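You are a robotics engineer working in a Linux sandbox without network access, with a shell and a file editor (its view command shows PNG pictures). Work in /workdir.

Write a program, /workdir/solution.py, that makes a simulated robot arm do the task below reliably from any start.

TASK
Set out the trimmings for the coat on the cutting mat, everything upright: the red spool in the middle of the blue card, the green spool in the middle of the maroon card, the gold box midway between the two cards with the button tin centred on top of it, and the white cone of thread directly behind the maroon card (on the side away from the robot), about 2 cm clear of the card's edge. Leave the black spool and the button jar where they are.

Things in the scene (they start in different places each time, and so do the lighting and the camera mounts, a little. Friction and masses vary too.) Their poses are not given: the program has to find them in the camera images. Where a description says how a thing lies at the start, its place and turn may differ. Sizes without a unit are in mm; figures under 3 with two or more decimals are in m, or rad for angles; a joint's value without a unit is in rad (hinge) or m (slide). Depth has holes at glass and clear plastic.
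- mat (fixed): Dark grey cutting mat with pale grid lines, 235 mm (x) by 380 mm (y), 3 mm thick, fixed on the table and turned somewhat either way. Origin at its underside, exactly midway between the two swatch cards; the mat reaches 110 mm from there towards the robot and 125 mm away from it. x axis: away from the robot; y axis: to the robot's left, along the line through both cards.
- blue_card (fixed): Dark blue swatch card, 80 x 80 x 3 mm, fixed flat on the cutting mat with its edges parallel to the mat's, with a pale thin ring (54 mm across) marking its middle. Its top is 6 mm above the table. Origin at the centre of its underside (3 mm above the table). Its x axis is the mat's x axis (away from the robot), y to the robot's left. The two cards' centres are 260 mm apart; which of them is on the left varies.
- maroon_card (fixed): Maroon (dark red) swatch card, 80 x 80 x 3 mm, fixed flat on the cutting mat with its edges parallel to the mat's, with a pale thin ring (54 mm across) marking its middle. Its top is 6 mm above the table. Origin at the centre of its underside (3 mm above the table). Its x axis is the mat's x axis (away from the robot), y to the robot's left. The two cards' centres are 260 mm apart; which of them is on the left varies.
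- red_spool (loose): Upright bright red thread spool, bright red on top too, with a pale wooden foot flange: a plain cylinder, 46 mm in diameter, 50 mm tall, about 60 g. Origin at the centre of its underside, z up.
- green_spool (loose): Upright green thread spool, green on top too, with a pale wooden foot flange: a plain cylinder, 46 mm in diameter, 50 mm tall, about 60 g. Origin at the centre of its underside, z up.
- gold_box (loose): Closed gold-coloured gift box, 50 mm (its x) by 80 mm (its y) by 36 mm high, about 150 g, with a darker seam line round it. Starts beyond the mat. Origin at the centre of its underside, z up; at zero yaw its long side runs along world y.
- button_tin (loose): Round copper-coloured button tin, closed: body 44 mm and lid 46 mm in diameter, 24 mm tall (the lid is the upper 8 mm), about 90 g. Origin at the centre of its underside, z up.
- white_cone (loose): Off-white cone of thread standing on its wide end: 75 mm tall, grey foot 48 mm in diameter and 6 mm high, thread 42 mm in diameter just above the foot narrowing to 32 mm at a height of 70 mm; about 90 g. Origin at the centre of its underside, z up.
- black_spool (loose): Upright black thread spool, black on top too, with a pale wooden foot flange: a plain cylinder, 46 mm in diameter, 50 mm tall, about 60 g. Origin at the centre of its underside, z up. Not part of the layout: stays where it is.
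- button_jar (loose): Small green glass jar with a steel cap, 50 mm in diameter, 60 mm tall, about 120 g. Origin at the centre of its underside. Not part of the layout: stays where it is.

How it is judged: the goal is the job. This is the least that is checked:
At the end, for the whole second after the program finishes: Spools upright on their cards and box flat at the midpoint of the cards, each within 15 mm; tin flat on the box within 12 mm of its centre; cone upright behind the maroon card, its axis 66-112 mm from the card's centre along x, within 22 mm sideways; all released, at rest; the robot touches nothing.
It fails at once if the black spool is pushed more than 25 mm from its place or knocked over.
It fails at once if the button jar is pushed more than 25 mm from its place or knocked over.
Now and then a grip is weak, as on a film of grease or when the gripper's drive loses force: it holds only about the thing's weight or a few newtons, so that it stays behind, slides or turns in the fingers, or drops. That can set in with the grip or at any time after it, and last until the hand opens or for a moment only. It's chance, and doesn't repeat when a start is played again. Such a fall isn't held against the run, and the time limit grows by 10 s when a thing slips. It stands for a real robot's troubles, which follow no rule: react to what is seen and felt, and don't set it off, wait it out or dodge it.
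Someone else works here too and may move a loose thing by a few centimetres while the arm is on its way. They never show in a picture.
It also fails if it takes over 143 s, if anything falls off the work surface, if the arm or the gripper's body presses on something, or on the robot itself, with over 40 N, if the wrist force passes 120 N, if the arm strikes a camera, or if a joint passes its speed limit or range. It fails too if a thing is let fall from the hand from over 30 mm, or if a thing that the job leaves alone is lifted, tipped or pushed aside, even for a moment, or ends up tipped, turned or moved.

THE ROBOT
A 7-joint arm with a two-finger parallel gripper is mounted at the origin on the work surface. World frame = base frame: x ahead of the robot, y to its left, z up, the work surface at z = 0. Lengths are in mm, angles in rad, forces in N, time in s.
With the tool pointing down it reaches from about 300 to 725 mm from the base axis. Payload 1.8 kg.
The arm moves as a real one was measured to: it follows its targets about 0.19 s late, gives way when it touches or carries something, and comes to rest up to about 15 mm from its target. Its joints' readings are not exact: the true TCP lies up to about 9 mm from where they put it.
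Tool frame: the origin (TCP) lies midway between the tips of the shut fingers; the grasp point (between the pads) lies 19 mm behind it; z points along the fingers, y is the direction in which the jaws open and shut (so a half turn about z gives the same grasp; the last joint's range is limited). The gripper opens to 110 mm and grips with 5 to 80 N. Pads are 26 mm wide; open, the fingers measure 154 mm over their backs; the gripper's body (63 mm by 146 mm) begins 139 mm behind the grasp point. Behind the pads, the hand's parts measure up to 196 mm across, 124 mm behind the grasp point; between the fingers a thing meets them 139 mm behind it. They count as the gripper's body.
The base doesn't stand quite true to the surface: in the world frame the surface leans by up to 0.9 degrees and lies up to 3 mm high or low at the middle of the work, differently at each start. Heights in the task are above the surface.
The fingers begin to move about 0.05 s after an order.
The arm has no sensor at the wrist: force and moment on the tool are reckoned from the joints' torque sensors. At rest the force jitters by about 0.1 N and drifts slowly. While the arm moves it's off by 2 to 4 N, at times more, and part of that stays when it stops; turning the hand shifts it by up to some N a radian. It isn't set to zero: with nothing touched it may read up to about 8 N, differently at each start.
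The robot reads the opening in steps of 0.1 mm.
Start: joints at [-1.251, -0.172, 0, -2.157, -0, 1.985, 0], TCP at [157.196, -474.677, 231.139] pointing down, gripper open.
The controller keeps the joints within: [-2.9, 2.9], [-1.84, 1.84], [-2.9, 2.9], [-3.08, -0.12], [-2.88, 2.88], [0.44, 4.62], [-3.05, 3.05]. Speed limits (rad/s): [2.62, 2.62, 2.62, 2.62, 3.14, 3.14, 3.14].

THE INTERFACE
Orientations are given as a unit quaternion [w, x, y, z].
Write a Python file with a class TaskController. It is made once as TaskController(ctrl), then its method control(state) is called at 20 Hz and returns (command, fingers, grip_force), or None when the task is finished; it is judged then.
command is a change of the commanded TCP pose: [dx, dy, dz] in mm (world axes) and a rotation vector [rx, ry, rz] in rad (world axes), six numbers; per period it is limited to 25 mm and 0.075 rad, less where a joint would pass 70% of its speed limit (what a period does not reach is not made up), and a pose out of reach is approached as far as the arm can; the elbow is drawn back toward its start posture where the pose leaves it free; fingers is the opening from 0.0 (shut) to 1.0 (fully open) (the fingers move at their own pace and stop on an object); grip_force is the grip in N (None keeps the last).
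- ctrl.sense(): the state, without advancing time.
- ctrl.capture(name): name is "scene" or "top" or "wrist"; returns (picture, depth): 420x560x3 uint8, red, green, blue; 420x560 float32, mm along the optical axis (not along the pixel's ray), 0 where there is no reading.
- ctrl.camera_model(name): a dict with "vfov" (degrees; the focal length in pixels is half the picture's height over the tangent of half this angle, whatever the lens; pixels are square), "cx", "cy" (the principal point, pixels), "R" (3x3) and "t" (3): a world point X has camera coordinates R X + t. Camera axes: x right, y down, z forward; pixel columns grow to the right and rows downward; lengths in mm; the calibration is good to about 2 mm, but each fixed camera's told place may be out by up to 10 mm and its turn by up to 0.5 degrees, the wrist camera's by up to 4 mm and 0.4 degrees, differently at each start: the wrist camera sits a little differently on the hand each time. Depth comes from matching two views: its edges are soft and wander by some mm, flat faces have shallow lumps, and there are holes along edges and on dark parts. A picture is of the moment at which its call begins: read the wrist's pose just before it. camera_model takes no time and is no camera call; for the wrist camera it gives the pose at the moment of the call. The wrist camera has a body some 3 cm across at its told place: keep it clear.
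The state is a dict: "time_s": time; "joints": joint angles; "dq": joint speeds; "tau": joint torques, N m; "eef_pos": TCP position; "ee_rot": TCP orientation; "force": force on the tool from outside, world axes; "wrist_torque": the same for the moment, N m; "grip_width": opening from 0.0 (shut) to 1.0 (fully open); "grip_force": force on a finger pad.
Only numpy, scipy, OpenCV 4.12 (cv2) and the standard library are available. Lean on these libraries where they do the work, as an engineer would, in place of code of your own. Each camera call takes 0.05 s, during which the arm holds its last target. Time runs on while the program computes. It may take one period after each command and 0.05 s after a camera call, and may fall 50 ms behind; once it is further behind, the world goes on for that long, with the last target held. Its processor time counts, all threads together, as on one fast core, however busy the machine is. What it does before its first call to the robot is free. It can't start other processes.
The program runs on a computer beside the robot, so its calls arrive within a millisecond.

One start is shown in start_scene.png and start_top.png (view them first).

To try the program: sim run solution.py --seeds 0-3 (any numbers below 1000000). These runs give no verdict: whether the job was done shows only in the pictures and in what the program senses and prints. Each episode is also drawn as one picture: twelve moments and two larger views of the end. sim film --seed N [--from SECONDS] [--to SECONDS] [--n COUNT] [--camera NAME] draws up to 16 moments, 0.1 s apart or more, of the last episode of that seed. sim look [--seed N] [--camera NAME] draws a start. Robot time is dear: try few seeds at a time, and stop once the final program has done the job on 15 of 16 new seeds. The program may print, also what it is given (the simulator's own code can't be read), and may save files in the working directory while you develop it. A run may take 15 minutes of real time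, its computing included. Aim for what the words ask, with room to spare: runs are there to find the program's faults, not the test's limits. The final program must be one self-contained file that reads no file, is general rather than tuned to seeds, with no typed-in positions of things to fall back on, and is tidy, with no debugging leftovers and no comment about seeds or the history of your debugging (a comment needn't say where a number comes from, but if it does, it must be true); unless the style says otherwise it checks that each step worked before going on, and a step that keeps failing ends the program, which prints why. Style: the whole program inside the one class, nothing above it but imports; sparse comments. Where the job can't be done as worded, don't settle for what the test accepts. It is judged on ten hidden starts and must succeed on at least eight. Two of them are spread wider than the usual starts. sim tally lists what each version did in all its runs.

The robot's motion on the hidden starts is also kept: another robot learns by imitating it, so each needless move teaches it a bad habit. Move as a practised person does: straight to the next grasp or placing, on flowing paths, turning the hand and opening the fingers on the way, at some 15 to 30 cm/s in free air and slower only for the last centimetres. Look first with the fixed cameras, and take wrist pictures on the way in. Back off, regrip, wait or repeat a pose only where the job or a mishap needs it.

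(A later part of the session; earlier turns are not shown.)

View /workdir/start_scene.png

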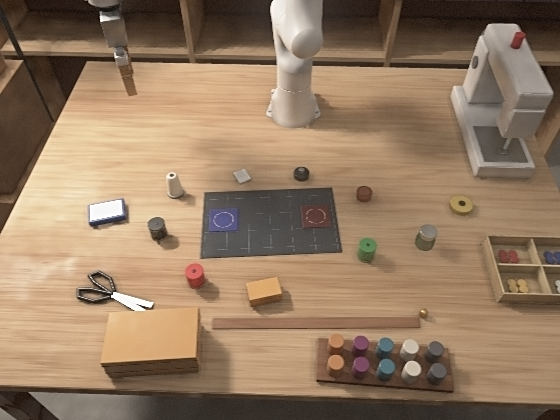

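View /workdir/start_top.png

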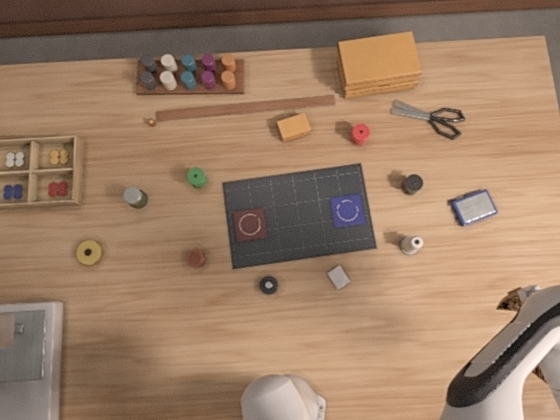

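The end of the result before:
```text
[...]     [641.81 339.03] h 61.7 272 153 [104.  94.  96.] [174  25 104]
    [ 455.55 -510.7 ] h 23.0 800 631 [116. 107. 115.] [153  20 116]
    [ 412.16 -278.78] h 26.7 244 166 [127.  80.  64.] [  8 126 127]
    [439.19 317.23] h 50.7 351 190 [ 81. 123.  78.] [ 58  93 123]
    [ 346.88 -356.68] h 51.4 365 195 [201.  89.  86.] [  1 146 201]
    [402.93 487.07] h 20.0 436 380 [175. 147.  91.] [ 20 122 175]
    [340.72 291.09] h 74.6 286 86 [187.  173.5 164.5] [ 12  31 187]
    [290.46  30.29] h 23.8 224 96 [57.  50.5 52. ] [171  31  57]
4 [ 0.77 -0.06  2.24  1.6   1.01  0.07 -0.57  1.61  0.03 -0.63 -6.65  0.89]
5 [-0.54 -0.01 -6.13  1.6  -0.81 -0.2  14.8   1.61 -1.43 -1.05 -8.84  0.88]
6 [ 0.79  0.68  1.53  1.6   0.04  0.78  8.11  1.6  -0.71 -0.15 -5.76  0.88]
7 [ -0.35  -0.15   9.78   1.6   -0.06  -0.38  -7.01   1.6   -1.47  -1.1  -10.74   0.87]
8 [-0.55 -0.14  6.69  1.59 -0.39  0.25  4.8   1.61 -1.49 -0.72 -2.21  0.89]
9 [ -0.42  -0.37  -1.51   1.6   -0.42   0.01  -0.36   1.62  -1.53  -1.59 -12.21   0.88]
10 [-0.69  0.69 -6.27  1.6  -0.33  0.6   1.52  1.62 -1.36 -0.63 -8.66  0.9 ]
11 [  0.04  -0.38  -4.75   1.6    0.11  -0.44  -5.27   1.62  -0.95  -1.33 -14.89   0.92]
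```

```bash
cd /workdir; cat > dev/idn.py <<'E'
import numpy as np, pickle
from scipy.spatial.transform import Rotation as Ro
class TaskController:
    def __init__(s, ctrl):
        s.c=ctrl; s.st=ctrl.sense(); s.p=s.st['eef_pos'].copy(); q=s.st['ee_rot']; s.R=Ro.from_quat([*q[1:],q[0]])
        s.log=[]; s.pics=[]; s.f=1.0; s.g=s.run()
    def go(s,p,yaw,T,wait=1.0,pic=False):
        p0=s.p.copy();R0=s.R;R1=Ro.from_euler('z',yaw)*Ro.from_euler('x',np.pi);w=(R1*R0.inv()).as_rotvec()
        n=int(T*20)
        for i in range(1,n+int(wait*20)+1):
            u=min(i/n,1);u=u**3*(10-15*u+6*u*u)
            pn=p0+u*(np.array(p)-p0);Rn=Ro.from_rotvec(w*u)*R0
            c=np.r_[pn-s.p,(Rn*s.R.inv()).as_rotvec()];s.p=pn;s.R=Rn
            yield c
        if pic: s.pics.append((s.c.sense(),s.c.camera_model('wrist'),*s.c.capture('wrist')))
    def run(s):
        yield from s.go([520,-290,160],-0.6,2.5,pic=True)
        yield from s.go([520,-290,100],-0.6,0.8,pic=True)
        s.f=0.65
        yield from s.go([480,-130,100],0,1.2,pic=True)
        yield from s.go([480,130,100],0,1.6,pic=True)
        yield from s.go([680,10,100],0.3,1.6,pic=True)
        s.f=0
        yield from s.go([590,-380,110],-1.5,2.5,pic=True)
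        yield from s.go([595,-380,110],-1.5,.3)
        yield from s.go([595,-375,110],-1.5,.3)
        yield from s.go([595,-375,105],-1.5,.3)
        yield from s.go([590,-380,110],-1.5,.3)
        s.f=0.65
        yield from s.go([480,0,110],0,2.2,wait=0)
        yield from s.go([480,0,30],0,1,wait=.5,pic=True)
        for i in range(70):
            if s.st['force'][2]>25: break
            s.p=s.p+[0,0,-1]; yield np.array([0,0,-1.,0,0,0])
        yield from s.go([480,0,100],0,1)
        pickle.dump((s.log,s.pics),open('/workdir/dev/idn.pkl','wb'))
    def control(s,st):
        s.st=st; c=next(s.g,None)
        if c is None: return None
        s.log.append((st,s.p.copy(),s.R.as_quat()))
        return c,s.f,30
E
sim run dev/idn.py --seeds 0; python3 -c "import matplotlib; print(matplotlib.__version__)"; ls pics
```

```text
seed 0: ran (31.95 s)
  peaks (forces smoothed over 0.04 s; joint_speed as a share of its limit): {'wrist_N': 32.63, 'joint_speed': 0.32}
seed 0 drawn, picture: /workdir/pics/film_13_0.png
1 run
all_scene.png
all_top.png
d.png
film_13_0.png
Traceback (most recent call last):
  File "<string>", line 1, in <module>
    import matplotlib; print(matplotlib.__version__)
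    ^^^^^^^^^^^^^^^^^
ModuleNotFoundError: No module named 'matplotlib'
```

```bash
cd /workdir; cat > dev/a.py <<'E'
import pickle,cv2,numpy as np
from scipy.spatial.transform import Rotation as Ro
np.set_printoptions(precision=1,suppress=True,linewidth=180)
L,pics=pickle.load(open('dev/idn.pkl','rb'))
t=np.array([l[0]['time_s'] for l in L]);P=np.array([l[0]['eef_pos'] for l in L]);C=np.array([l[1] for l in L])
for i in range(5,len(L),4):
    s=L[i][0];q=s['ee_rot'];R=Ro.from_quat([*q[1:],q[0]])
    print('%.2f'%t[i],C[i],'e',P[i]-C[i-5]*.8-C[i-4]*.2,'r',np.degrees((R*Ro.from_quat(L[i-5][2]).inv()).as_rotvec()),'F',s['force'],'%.1f'%(s['grip_width']*110))
def cloud(m,z):
    v,u=np.mgrid[:420,:560]; f=210/np.tan(np.radians(m['vfov']/2))
    return (np.stack([(u-m['cx'])/f*z,(v-m['cy'])/f*z,z],-1)-m['t'])@m['R']
o=[]
for s,m,im,z in pics:
    P=cloud(m,z);ok=(z>0)&(abs(P[...,2])<25);g=P[ok];c0=s['eef_pos']
    A=np.c_[g[:,0]-c0[0],g[:,1]-c0[1],np.ones(len(g))];w=np.ones(len(g),bool)
    for th in(10,5,3,2):
        c=np.linalg.lstsq(A[w],g[w,2],rcond=None)[0];r=g[:,2]-A@c;w=abs(r)<th
    print(c[:2]*57.3,c[2])
    H=P[...,2]-((P[...,:2]-c0[:2])@c[:2]+c[2])
    h=cv2.applyColorMap(np.clip((H+8)*12,0,255).astype('u1'),cv2.COLORMAP_TURBO); h[z==0]=0
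    o.append(np.hstack([im[...,::-1],h]))
o.append(o[0]*0)
cv2.imwrite('pics/d.png',np.hstack([np.vstack(o[:4]),np.vstack(o[4:])]))
E
python3 dev/a.py
```

View /workdir/pics/d.png

```text
0.25 [ 162.7 -472.5  231. ] e [ 0.1 -0.   0. ] r [-0.  0.  0.] F [ 1.8  2.  -4.2] 109.9
0.45 [ 178.5 -464.5  227.8] e [-0.2 -0.7  0.7] r [-0.   0.   0.1] F [ 0.4  1.  -4.5] 109.9
0.65 [ 207.4 -449.7  222.1] e [-0.3 -2.   2.5] r [0.  0.2 0.5] F [ 0.5  2.  -3.3] 109.9
0.85 [ 248.4 -428.7  213.9] e [-1.2 -0.7  2.9] r [0.4 0.7 1.1] F [ 0.7  1.7 -3.6] 109.9
1.05 [ 298.3 -403.2  204. ] e [-0.9  0.3  3.6] r [0.3 0.9 1.3] F [-0.5  2.1 -5.1] 109.9
1.25 [ 352.3 -375.7  193.3] e [-0.3  1.7  4.4] r [-0.   0.9  1.4] F [-1.   1.1 -3.2] 109.9
1.45 [ 404.9 -348.8  182.9] e [-2.4  4.6  2.3] r [-0.3  0.8  1.3] F [-1.1  2.  -4.9] 109.9
1.65 [ 450.9 -325.3  173.7] e [-4.4  8.5  1.6] r [-0.1  0.5  1.1] F [ 0.   3.5 -6.2] 109.9
1.85 [ 486.2 -307.3  166.7] e [-4.3 11.3  2.7] r [ 0.5 -0.   0.8] F [-1.6  2.1 -4.5] 109.9
2.05 [ 508.5 -295.9  162.3] e [-5.4 11.1  2.6] r [ 0.7 -0.1  0.6] F [-1.7  2.2 -5. ] 109.9
2.25 [ 518.4 -290.8  160.3] e [-4.9  9.6  1.6] r [ 0.8 -0.1  0.5] F [-3.8  2.3 -4.2] 109.9
2.45 [ 520. -290.  160.] e [-2.9  9.   0.5] r [ 0.9 -0.2  0.5] F [-3.1  2.6 -4.7] 109.9
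2.65 [ 520. -290.  160.] e [-1.8  7.2  0.2] r [ 0.9 -0.2  0.3] F [-2.   2.1 -4.9] 109.9
2.85 [ 520. -290.  160.] e [-2.   5.3  0.4] r [ 0.7 -0.2  0.2] F [-2.8  1.9 -5. ] 109.9
3.05 [ 520. -290.  160.] e [-2.2  4.7  0.3] r [ 0.6 -0.1  0.2] F [-1.6  2.7 -5.1] 109.9
3.25 [ 520. -290.  160.] e [-2.3  4.3  0.2] r [ 0.5 -0.   0.2] F [-1.4  2.3 -4.7] 109.9
3.45 [ 520. -290.  160.] e [-2.5  3.8  0.1] r [0.4 0.  0.2] F [-2.2  2.5 -4.6] 109.9
3.70 [ 520.  -290.   153.8] e [-2.7  3.3 -0. ] r [0.3 0.1 0.2] F [-2.6  3.  -4.9] 109.9
3.90 [ 520. -290.  130.] e [-3.2  3.1  1.5] r [0.3 0.3 0.1] F [-2.8  2.3 -3.7] 109.9
4.10 [ 520.  -290.   106.2] e [-0.2  1.9  6.3] r [0.3 0.1 0.1] F [-2.6  2.2 -3.2] 109.9
4.30 [ 520. -290.  100.] e [0.2 2.6 3.5] r [0.7 0.3 0.1] F [-1.7  2.2 -6.2] 109.9
4.50 [ 520. -290.  100.] e [-0.5  3.2 -0.8] r [0.9 0.6 0.1] F [-2.1  1.8 -3.9] 109.9
4.70 [ 520. -290.  100.] e [-0.2  2.8 -1.1] r [0.8 0.6 0.1] F [-2.9  2.2 -3.3] 109.9
4.90 [ 520. -290.  100.] e [-0.3  2.4 -1.2] r [0.7 0.6 0.1] F [-2.9  2.2 -3.8] 109.9
5.10 [ 520. -290.  100.] e [-0.5  2.  -1.2] r [0.6 0.7 0.1] F [-3.1  2.1 -3.8] 109.9
5.30 [ 520. -290.  100.] e [-0.7  1.6 -1.4] r [0.5 0.7 0.1] F [-3.   2.1 -3.8] 109.9
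5.55 [ 518.6 -284.3  100. ] e [-0.9  1.3 -1.4] r [0.4 0.8 0.1] F [-2.9  1.8 -3.6] 84.7
5.75 [ 511.6 -256.4  100. ] e [ 1.1  0.8 -1.6] r [0.4 0.8 0.2] F [-2.3  0.8 -3.7] 71.7
5.95 [ 500. -210.  100.] e [ 6.2 -3.2 -4. ] r [0.4 1.  0.3] F [-2.1 -0.5 -5.1] 71.5
6.15 [ 488.4 -163.6  100. ] e [10.7 -3.  -5.4] r [0.4 1.2 0.1] F [-2.5  1.1 -4.1] 71.5
6.35 [ 481.4 -135.7  100. ] e [11.1 -0.2 -4.2] r [ 0.1  1.4 -0.3] F [-3.8  0.7 -4.1] 71.5
6.55 [ 480. -130.  100.] e [ 7.2  0.7 -2.5] r [-0.2  1.4 -0.8] F [-5.6  0.6 -4.6] 71.5
6.75 [ 480. -130.  100.] e [ 3.2 -0.7 -1.3] r [-0.5  1.3 -0.8] F [-4.9  0.8 -4.8] 71.5
6.95 [ 480. -130.  100.] e [ 2.  -2.7 -1.3] r [-0.5  1.3 -0.5] F [-5.6  0.8 -4.5] 71.5
7.15 [ 480. -130.  100.] e [ 1.8 -3.6 -1.3] r [-0.5  1.3 -0.4] F [-6.   0.8 -5. ] 71.5
7.35 [ 480. -130.  100.] e [ 2.  -3.2 -1.3] r [-0.5  1.2 -0.4] F [-5.4  0.7 -5.2] 71.5
7.55 [ 480. -130.  100.] e [ 2.  -3.1 -1.3] r [-0.5  1.2 -0.4] F [-5.3  0.4 -5.2] 71.5
7.80 [ 480.  -125.8  100. ] e [ 2.  -3.1 -1.3] r [-0.5  1.2 -0.4] F [-5.   0.5 -5.4] 71.5
8.00 [ 480.  -103.1  100. ] e [ 2.3 -2.9 -1.6] r [-0.5  1.3 -0.1] F [-5.5 -1.1 -4.4] 71.5
8.20 [480.  -58.4 100. ] e [ 3.3 -4.3 -2.8] r [-0.2  1.3  0.6] F [-5.5 -2.9 -3.9] 71.5
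8.40 [480.   0. 100.] e [ 5.1 -3.2 -3.2] r [-0.1  1.3  0.9] F [-6.3 -1.4 -4.6] 71.5
8.60 [480.   58.4 100. ] e [ 5.7  1.1 -2.4] r [-0.2  1.2  1.1] F [-4.5 -2.8 -5.3] 71.5
8.80 [480.  103.1 100. ] e [ 3.6  2.9 -1.7] r [-0.4  1.   1.3] F [-4.7 -0.3 -4.9] 71.5
9.00 [480.  125.8 100. ] e [-2.1  1.1 -1.4] r [-0.5  0.8  1.2] F [-6.1 -0.8 -4.1] 71.5
9.20 [480. 130. 100.] e [-4.7 -1.5  0.8] r [-0.5  0.4  1. ] F [-5.2 -1.  -3.6] 71.5
9.40 [480. 130. 100.] e [-4.3 -2.1  1.7] r [-0.4  0.3  0.9] F [-4.7 -0.6 -4.4] 71.5
9.60 [480. 130. 100.] e [-3.8 -3.8  1.1] r [-0.4  0.4  0.7] F [-5.3 -1.1 -4.4] 71.5
9.80 [480. 130. 100.] e [-3.7 -4.2  0.8] r [-0.3  0.4  0.6] F [-5.2 -1.5 -4.3] 71.5
10.00 [480. 130. 100.] e [-3.7 -3.7  0.9] r [-0.3  0.4  0.6] F [-5.4 -2.3 -3.7] 71.5
10.20 [480. 130. 100.] e [-3.8 -3.5  1. ] r [-0.3  0.4  0.6] F [-5.4 -1.9 -3.7] 71.5
10.45 [483.2 128.1 100. ] e [-3.8 -3.4  1. ] r [-0.2  0.4  0.6] F [-5.3 -1.7 -3.8] 71.5
10.65 [500.7 117.6 100. ] e [-3.8 -2.9  1.4] r [-0.2  0.4  0.4] F [-5.6 -1.3 -3.7] 71.5
10.85 [535.  97. 100.] e [-4.9 -0.   3.2] r [ 0.2  0.  -0.4] F [-7.3  1.3 -3.8] 71.5
11.05 [580.  70. 100.] e [-4.2  2.8  5.5] r [ 0.6 -0.9 -0.6] F [-6.8 -0.1 -4.5] 71.5
11.25 [625.  43. 100.] e [-4.2  3.6  6.5] r [ 0.7 -1.5 -0.8] F [-7.4 -0.5 -4.5] 71.5
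11.45 [659.3  22.4 100. ] e [-5.1  2.5  6.4] r [ 0.6 -1.4 -1. ] F [-5.8 -1.5 -4.9] 71.5
11.65 [676.8  11.9 100. ] e [-4.7  2.3  4.5] r [ 0.6 -1.3 -1.2] F [-5.7 -2.1 -4. ] 71.5
11.85 [680.  10. 100.] e [-2.3  3.2  1.3] r [ 0.6 -1.1 -1.2] F [-5.6 -2.6 -5.4] 71.5
12.05 [680.  10. 100.] e [ 1.2  4.3 -0.8] r [ 0.7 -1.1 -1.1] F [-6.3 -2.3 -5.6] 71.5
12.25 [680.  10. 100.] e [ 2.4  4.3 -0.6] r [ 0.7 -1.  -0.9] F [-6.5 -1.8 -5. ] 71.5
12.45 [680.  10. 100.] e [ 2.6  4.3 -0.1] r [ 0.7 -1.  -0.9] F [-6.9 -1.6 -5. ] 71.5
12.65 [680.  10. 100.] e [ 2.6  4.  -0.1] r [ 0.7 -1.  -0.9] F [-6.5 -1.4 -4.9] 71.5
12.85 [680.  10. 100.] e [ 2.6  3.3 -0.1] r [ 0.6 -1.  -0.9] F [-6.  -1.1 -4.8] 71.5
13.10 [679.6   8.2 100. ] e [ 2.6  2.8 -0.2] r [ 0.6 -1.  -0.9] F [-5.6 -1.4 -4.8] 45.7
13.30 [677.1  -2.4 100.3] e [ 2.8  2.2 -0.2] r [ 0.5 -1.  -0.8] F [-6.2 -2.2 -5. ] 1.1
13.50 [671.6 -26.4 100.9] e [ 4.8 -0.2 -0.6] r [ 0. -1. -0.] F [-6.5  0.4 -4. ] 0.4
13.70 [662.9 -64.3 101.9] e [ 9.2 -3.1 -1.3] r [-0.7 -1.   0.2] F [-5.4 -0.2 -4.9] 0.4
13.90 [ 651.4 -113.8  103.2] e [12.2 -5.5 -3.6] r [-1.  -0.7  0.2] F [-6.3  1.9 -5. ] 0.4
14.10 [ 638.4 -170.4  104.6] e [11.4 -9.5 -4.4] r [-1.2 -0.3  0.2] F [-4.   1.7 -4.1] 0.4
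14.30 [ 625.  -228.5  106.1] e [  9.6 -12.4  -3.2] r [-1.3 -0.3  0.3] F [-3.7  2.3 -4.5] 0.4
14.50 [ 612.6 -282.2  107.5] e [  5.7 -13.   -2.5] r [-1.4 -0.4  0.5] F [-1.9  4.1 -3.7] 0.4
14.70 [ 602.4 -326.3  108.6] e [ -1.7 -10.   -0.7] r [-1.3 -0.4  0.8] F [-0.8  3.  -5.1] 0.4
14.90 [ 595.2 -357.4  109.4] e [-5.2 -6.6  2.2] r [-1.2 -0.4  1. ] F [ 1.   3.1 -4.6] 0.4
15.10 [ 591.3 -374.4  109.9] e [-5.1 -4.5  2.1] r [-1.2 -0.4  1.3] F [ 1.5  3.5 -4.1] 0.4
15.30 [ 590.1 -379.8  110. ] e [-4.4 -4.1  0.7] r [-1.3 -0.2  1.4] F [ 3.3  1.7 -4.8] 0.4
15.50 [ 590. -380.  110.] e [-2.5 -3.6 -0. ] r [-1.2 -0.3  1.3] F [ 1.6  2.4 -4.9] 0.4
15.70 [ 590. -380.  110.] e [ 0.5 -0.8 -0.3] r [-0.8 -0.6  0.9] F [ 3.8  2.9 -4.6] 0.4
15.90 [ 590. -380.  110.] e [ 2.7  1.6 -0.6] r [-0.4 -0.9  0.7] F [ 2.1  2.8 -4.9] 0.4
16.10 [ 590. -380.  110.] e [ 3.3  2.2 -1. ] r [-0.1 -1.   0.6] F [ 2.4  3.3 -4.6] 0.4
16.30 [ 590. -380.  110.] e [ 3.4  2.2 -1.3] r [-0.1 -1.   0.6] F [ 2.2  3.  -4.5] 0.4
16.55 [ 591. -380.  110.] e [ 3.6  2.2 -1.6] r [-0.1 -1.   0.6] F [ 2.3  3.4 -4.4] 0.4
16.75 [ 595. -380.  110.] e [ 3.9  2.3 -1.4] r [-0.1 -1.   0.6] F [ 1.7  3.4 -5. ] 0.4
16.95 [ 595. -380.  110.] e [2.2 3.3 0.2] r [-0.1 -1.1  0.6] F [ 2.8  1.4 -5.4] 0.4
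17.15 [ 595. -380.  110.] e [3.2 3.3 0.2] r [-0.1 -1.1  0.6] F [ 2.4  1.8 -4.4] 0.4
17.35 [ 595. -380.  110.] e [ 3.   2.9 -0.2] r [-0.1 -1.1  0.6] F [ 2.8  1.7 -4.6] 0.4
17.55 [ 595. -380.  110.] e [ 3.   2.8 -0.3] r [-0.1 -1.1  0.6] F [ 2.7  1.1 -4.9] 0.4
17.75 [ 595. -380.  110.] e [ 3.1  2.8 -0.3] r [-0.1 -1.1  0.6] F [ 2.2  1.4 -5.1] 0.4
17.95 [ 595. -376.  110.] e [ 3.1  2.8 -0.4] r [-0.1 -1.1  0.6] F [ 2.3  1.4 -5. ] 0.4
18.15 [ 595. -375.  110.] e [ 4.   1.7 -0.6] r [-0.  -1.   0.6] F [ 3.2  1.6 -4.7] 0.4
18.35 [ 595. -375.  110.] e [ 5.4  1.9 -0.8] r [-0.  -1.   0.6] F [ 2.7  0.4 -5.3] 0.4
18.55 [ 595. -375.  110.] e [ 5.2  1.7 -0.9] r [-0.  -1.   0.6] F [ 2.9  0.6 -4.4] 0.4
18.75 [ 595. -375.  110.] e [ 4.9  1.3 -1. ] r [-0.  -1.   0.6] F [ 2.6  1.  -5. ] 0.4
18.95 [ 595. -375.  110.] e [ 4.9  1.4 -1.1] r [-0.  -1.   0.6] F [ 3.1  0.8 -5. ] 0.4
19.15 [ 595. -375.  109.] e [ 4.9  1.5 -1.2] r [-0.  -1.   0.6] F [ 3.4  0.8 -5. ] 0.4
19.35 [ 595. -375.  105.] e [ 4.9  1.5 -1. ] r [-0.  -1.   0.6] F [ 3.   0.9 -5. ] 0.4
19.55 [ 595. -375.  105.] e [4.5 1.8 2.1] r [ 0.1 -0.9  0.6] F [ 4.   2.  -4.2] 0.4
19.75 [ 595. -375.  105.] e [4.1 1.9 1.1] r [ 0.1 -0.8  0.6] F [ 4.   2.6 -3.3] 0.4
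19.95 [ 595. -375.  105.] e [4.1 2.  1. ] r [ 0.1 -0.8  0.6] F [ 3.8  2.5 -3.1] 0.4
20.15 [ 595. -375.  105.] e [4.1 2.  1. ] r [ 0.1 -0.8  0.6] F [ 4.1  2.7 -3. ] 0.4
20.35 [ 595. -375.  105.] e [4.1 2.  1. ] r [ 0.1 -0.8  0.6] F [ 4.   2.7 -3.2] 0.4
20.55 [ 591. -379.  109.] e [4.  1.9 0.9] r [ 0.1 -0.8  0.6] F [ 4.2  2.6 -3.4] 0.4
20.75 [ 590. -380.  110.] e [ 5.   1.9 -1.8] r [ 0.1 -0.7  0.4] F [ 3.9  3.4 -3. ] 0.4
20.95 [ 590. -380.  110.] e [ 4.9  0.4 -4.1] r [ 0.1 -0.7  0.1] F [ 2.9  3.2 -4.8] 0.4
21.15 [ 590. -380.  110.] e [ 5.1  0.7 -4.1] r [ 0.1 -0.7  0.1] F [ 3.   2.9 -4.3] 0.4
21.35 [ 590. -380.  110.] e [ 5.5  1.4 -4.1] r [ 0.1 -0.7  0.2] F [ 2.4  3.1 -3.6] 0.4
21.55 [ 590. -380.  110.] e [ 5.4  1.3 -4.1] r [ 0.1 -0.7  0.3] F [ 2.5  3.5 -3.9] 0.4
21.75 [ 589.9 -379.7  110. ] e [ 5.4  1.2 -4.1] r [ 0.1 -0.7  0.3] F [ 2.7  3.7 -4.3] 0.4
21.95 [ 587.8 -372.2  110. ] e [ 5.5  1.2 -4.1] r [ 0.1 -0.7  0.3] F [ 2.5  3.3 -4.2] 62.1
22.15 [ 581.1 -349.2  110. ] e [ 8.5 -0.6 -4.1] r [ 0.  -0.7 -0. ] F [ 2.9  1.7 -4.5] 71.3
22.35 [ 569.3 -308.6  110. ] e [10.3 -1.3 -4.8] r [ 0.6 -0.  -0.2] F [ 3.   1.5 -3.8] 71.5
22.55 [ 553.3 -253.4  110. ] e [13.9 -2.3 -4.7] r [ 1.1  0.2 -0.2] F [ 2.   0.1 -5.5] 71.5
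22.75 [ 535. -190.  110.] e [18.   0.3 -4.3] r [ 1.4  0.3 -0.2] F [ 1.5  2.7 -4.5] 71.5
22.95 [ 516.7 -126.6  110. ] e [18.9  5.4 -3.7] r [ 1.6  0.6 -0.3] F [-0.5  1.6 -3.4] 71.5
23.15 [500.7 -71.4 110. ] e [15.6  7.5 -3.1] r [ 1.1  1.1 -0.3] F [-2.6  2.4 -6. ] 71.5
23.35 [488.9 -30.8 110. ] e [10.7  5.7 -2.7] r [ 0.2  1.4 -0.3] F [-3.9  1.5 -4.5] 71.5
23.55 [482.2  -7.8 110. ] e [ 6.7  3.4 -2.3] r [-0.3  1.4 -0.6] F [-4.   0.2 -4.1] 71.5
23.75 [480.1  -0.3 110. ] e [ 4.3  0.7 -1.8] r [-0.5  1.3 -0.8] F [-5.4  0.3 -5.3] 71.5
23.95 [480.    0.  109.3] e [ 3.2 -0.7 -1.6] r [-0.7  1.2 -0.7] F [-5.1  0.2 -5.5] 71.5
24.15 [480.   0.  97.] e [ 3.  -1.6 -1.7] r [-0.7  1.1 -0.5] F [-4.  -0.4 -5.3] 71.5
24.35 [480.   0.  70.] e [ 2.7 -2.5  1.7] r [-0.6  0.7 -0.6] F [-3.5 -1.4 -3. ] 71.5
24.55 [480.   0.  43.] e [ 1.3 -0.7  5.9] r [-0.2  0.2 -0.5] F [-5.4  1.6 -3.1] 71.5
24.75 [480.    0.   30.7] e [-0.6  1.8  4.6] r [ 0.4  0.4 -0.5] F [-6.8  0.5 -4.8] 71.5
24.95 [480.   0.  30.] e [-1.7  2.4  1.2] r [ 0.7  0.8 -0.4] F [-5.4 -0.4 -4.6] 71.5
25.15 [480.   0.  30.] e [-2.   2.6 -0.5] r [ 0.7  0.9 -0.4] F [-4.7 -0.6 -4.5] 71.5
25.35 [480.   0.  30.] e [-1.8  2.7 -0.5] r [ 0.6  0.9 -0.4] F [-5.3 -0.6 -4.6] 71.5
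25.60 [480.   0.  26.] e [-1.7  2.5 -0.5] r [ 0.6  0.8 -0.4] F [-5.1 -0.8 -4.2] 71.5
25.80 [480.   0.  22.] e [-0.9  2.3  2.5] r [ 0.6  0.7 -0.4] F [-5.6 -0.5 -3.3] 71.5
26.00 [480.   0.  18.] e [-0.2  2.4  4. ] r [ 0.6  0.7 -0.4] F [-5.2 -0.5 -2. ] 71.5
26.20 [480.   0.  14.] e [0.1 2.5 3.6] r [ 0.6  0.7 -0.4] F [-5.6 -1.4 -3.5] 71.5
26.40 [480.   0.  10.] e [0.2 2.6 3.2] r [ 0.6  0.7 -0.4] F [-6.5 -1.1 -4.1] 71.5
26.60 [480.   0.   6.] e [0.3 2.6 3.2] r [ 0.7  0.7 -0.4] F [-6.3 -1.7 -4.1] 71.5
26.80 [480.   0.   2.] e [0.3 2.6 3.3] r [ 0.6  0.7 -0.4] F [-5.1 -1.5 -3.9] 71.5
27.00 [480.   0.  -2.] e [0.5 2.6 6. ] r [ 0.6  0.7 -0.3] F [-7.6 -1.1  1.7] 71.5
27.20 [480.   0.  -6.] e [0.5 2.6 9.8] r [ 0.6  0.6 -0.3] F [-7.8 -1.   2.7] 71.5
27.40 [480.   0. -10.] e [ 0.6  2.6 13.5] r [ 0.5  0.6 -0.3] F [-8.  -0.6  5.7] 71.5
27.60 [480.   0. -14.] e [ 0.6  2.6 17.3] r [ 0.5  0.5 -0.3] F [-9.3 -0.2  9.2] 71.5
27.80 [480.   0. -18.] e [ 0.6  2.6 21.1] r [ 0.5  0.5 -0.2] F [-10.6  -0.2  12.3] 71.5
28.00 [480.   0. -22.] e [ 0.6  2.6 24.9] r [ 0.4  0.4 -0.2] F [-12.    0.1  15.5] 71.5
28.20 [480.   0. -26.] e [ 0.6  2.6 28.8] r [ 0.4  0.4 -0.2] F [-12.9   0.3  18.4] 71.5
28.40 [480.   0. -30.] e [ 0.7  2.6 32.6] r [ 0.4  0.4 -0.2] F [-13.7   0.5  21.8] 71.5
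28.60 [480.   0. -34.] e [ 0.7  2.6 36.5] r [ 0.4  0.3 -0.2] F [-14.4   0.6  24.7] 71.5
28.80 [480.    0.  -26.2] e [ 0.7  2.6 40.4] r [ 0.3  0.3 -0.2] F [-14.9   1.   27.1] 71.5
29.00 [480.    0.    8.5] e [ 0.9  2.7 37.2] r [ 0.3  0.3 -0.1] F [-13.7   0.4  18.6] 71.5
29.20 [480.    0.   57.5] e [ 2.2  2.4 10.4] r [ 0.3 -0.  -0.2] F [-5.8 -0.7 -5.8] 71.5
29.40 [480.    0.   92.2] e [  5.2   0.6 -13.9] r [ 0.2  0.2 -0.3] F [-5.3 -0.4 -7.7] 71.5
29.60 [480.   0. 100.] e [10.  -0.5 -8.1] r [-0.1 -0.3 -0.3] F [-5.2 -1.3 -5.7] 71.5
29.80 [480.   0. 100.] e [10.2 -0.5  0.8] r [-0.2 -1.  -0.2] F [-5.6  1.1 -4. ] 71.5
30.00 [480.   0. 100.] e [ 9.4 -0.6  0.9] r [-0.2 -1.  -0.2] F [-5.2  0.9 -4.9] 71.5
30.20 [480.   0. 100.] e [ 9.  -0.7  0.5] r [-0.2 -0.9 -0.2] F [-4.8  0.5 -4.5] 71.5
30.40 [480.   0. 100.] e [ 9.  -0.6  0.5] r [-0.2 -0.9 -0.2] F [-4.6  0.5 -4.4] 71.5
30.60 [480.   0. 100.] e [ 9.  -0.6  0.5] r [-0.2 -0.9 -0.2] F [-4.4  0.3 -4.2] 71.5
[ 0.1 -0.4] 7.206178043080241
[ 0.1 -0.3] 7.036925500935969
[-0. -0.] 9.00205659976769
[ 0.6 -0.3] 10.835915263113815
[ 0.4 -0.4] 10.290293695532087
[ 0.3 -0.7] 6.660533158982027
[ 0.  -0.3] 10.664233342436995
```

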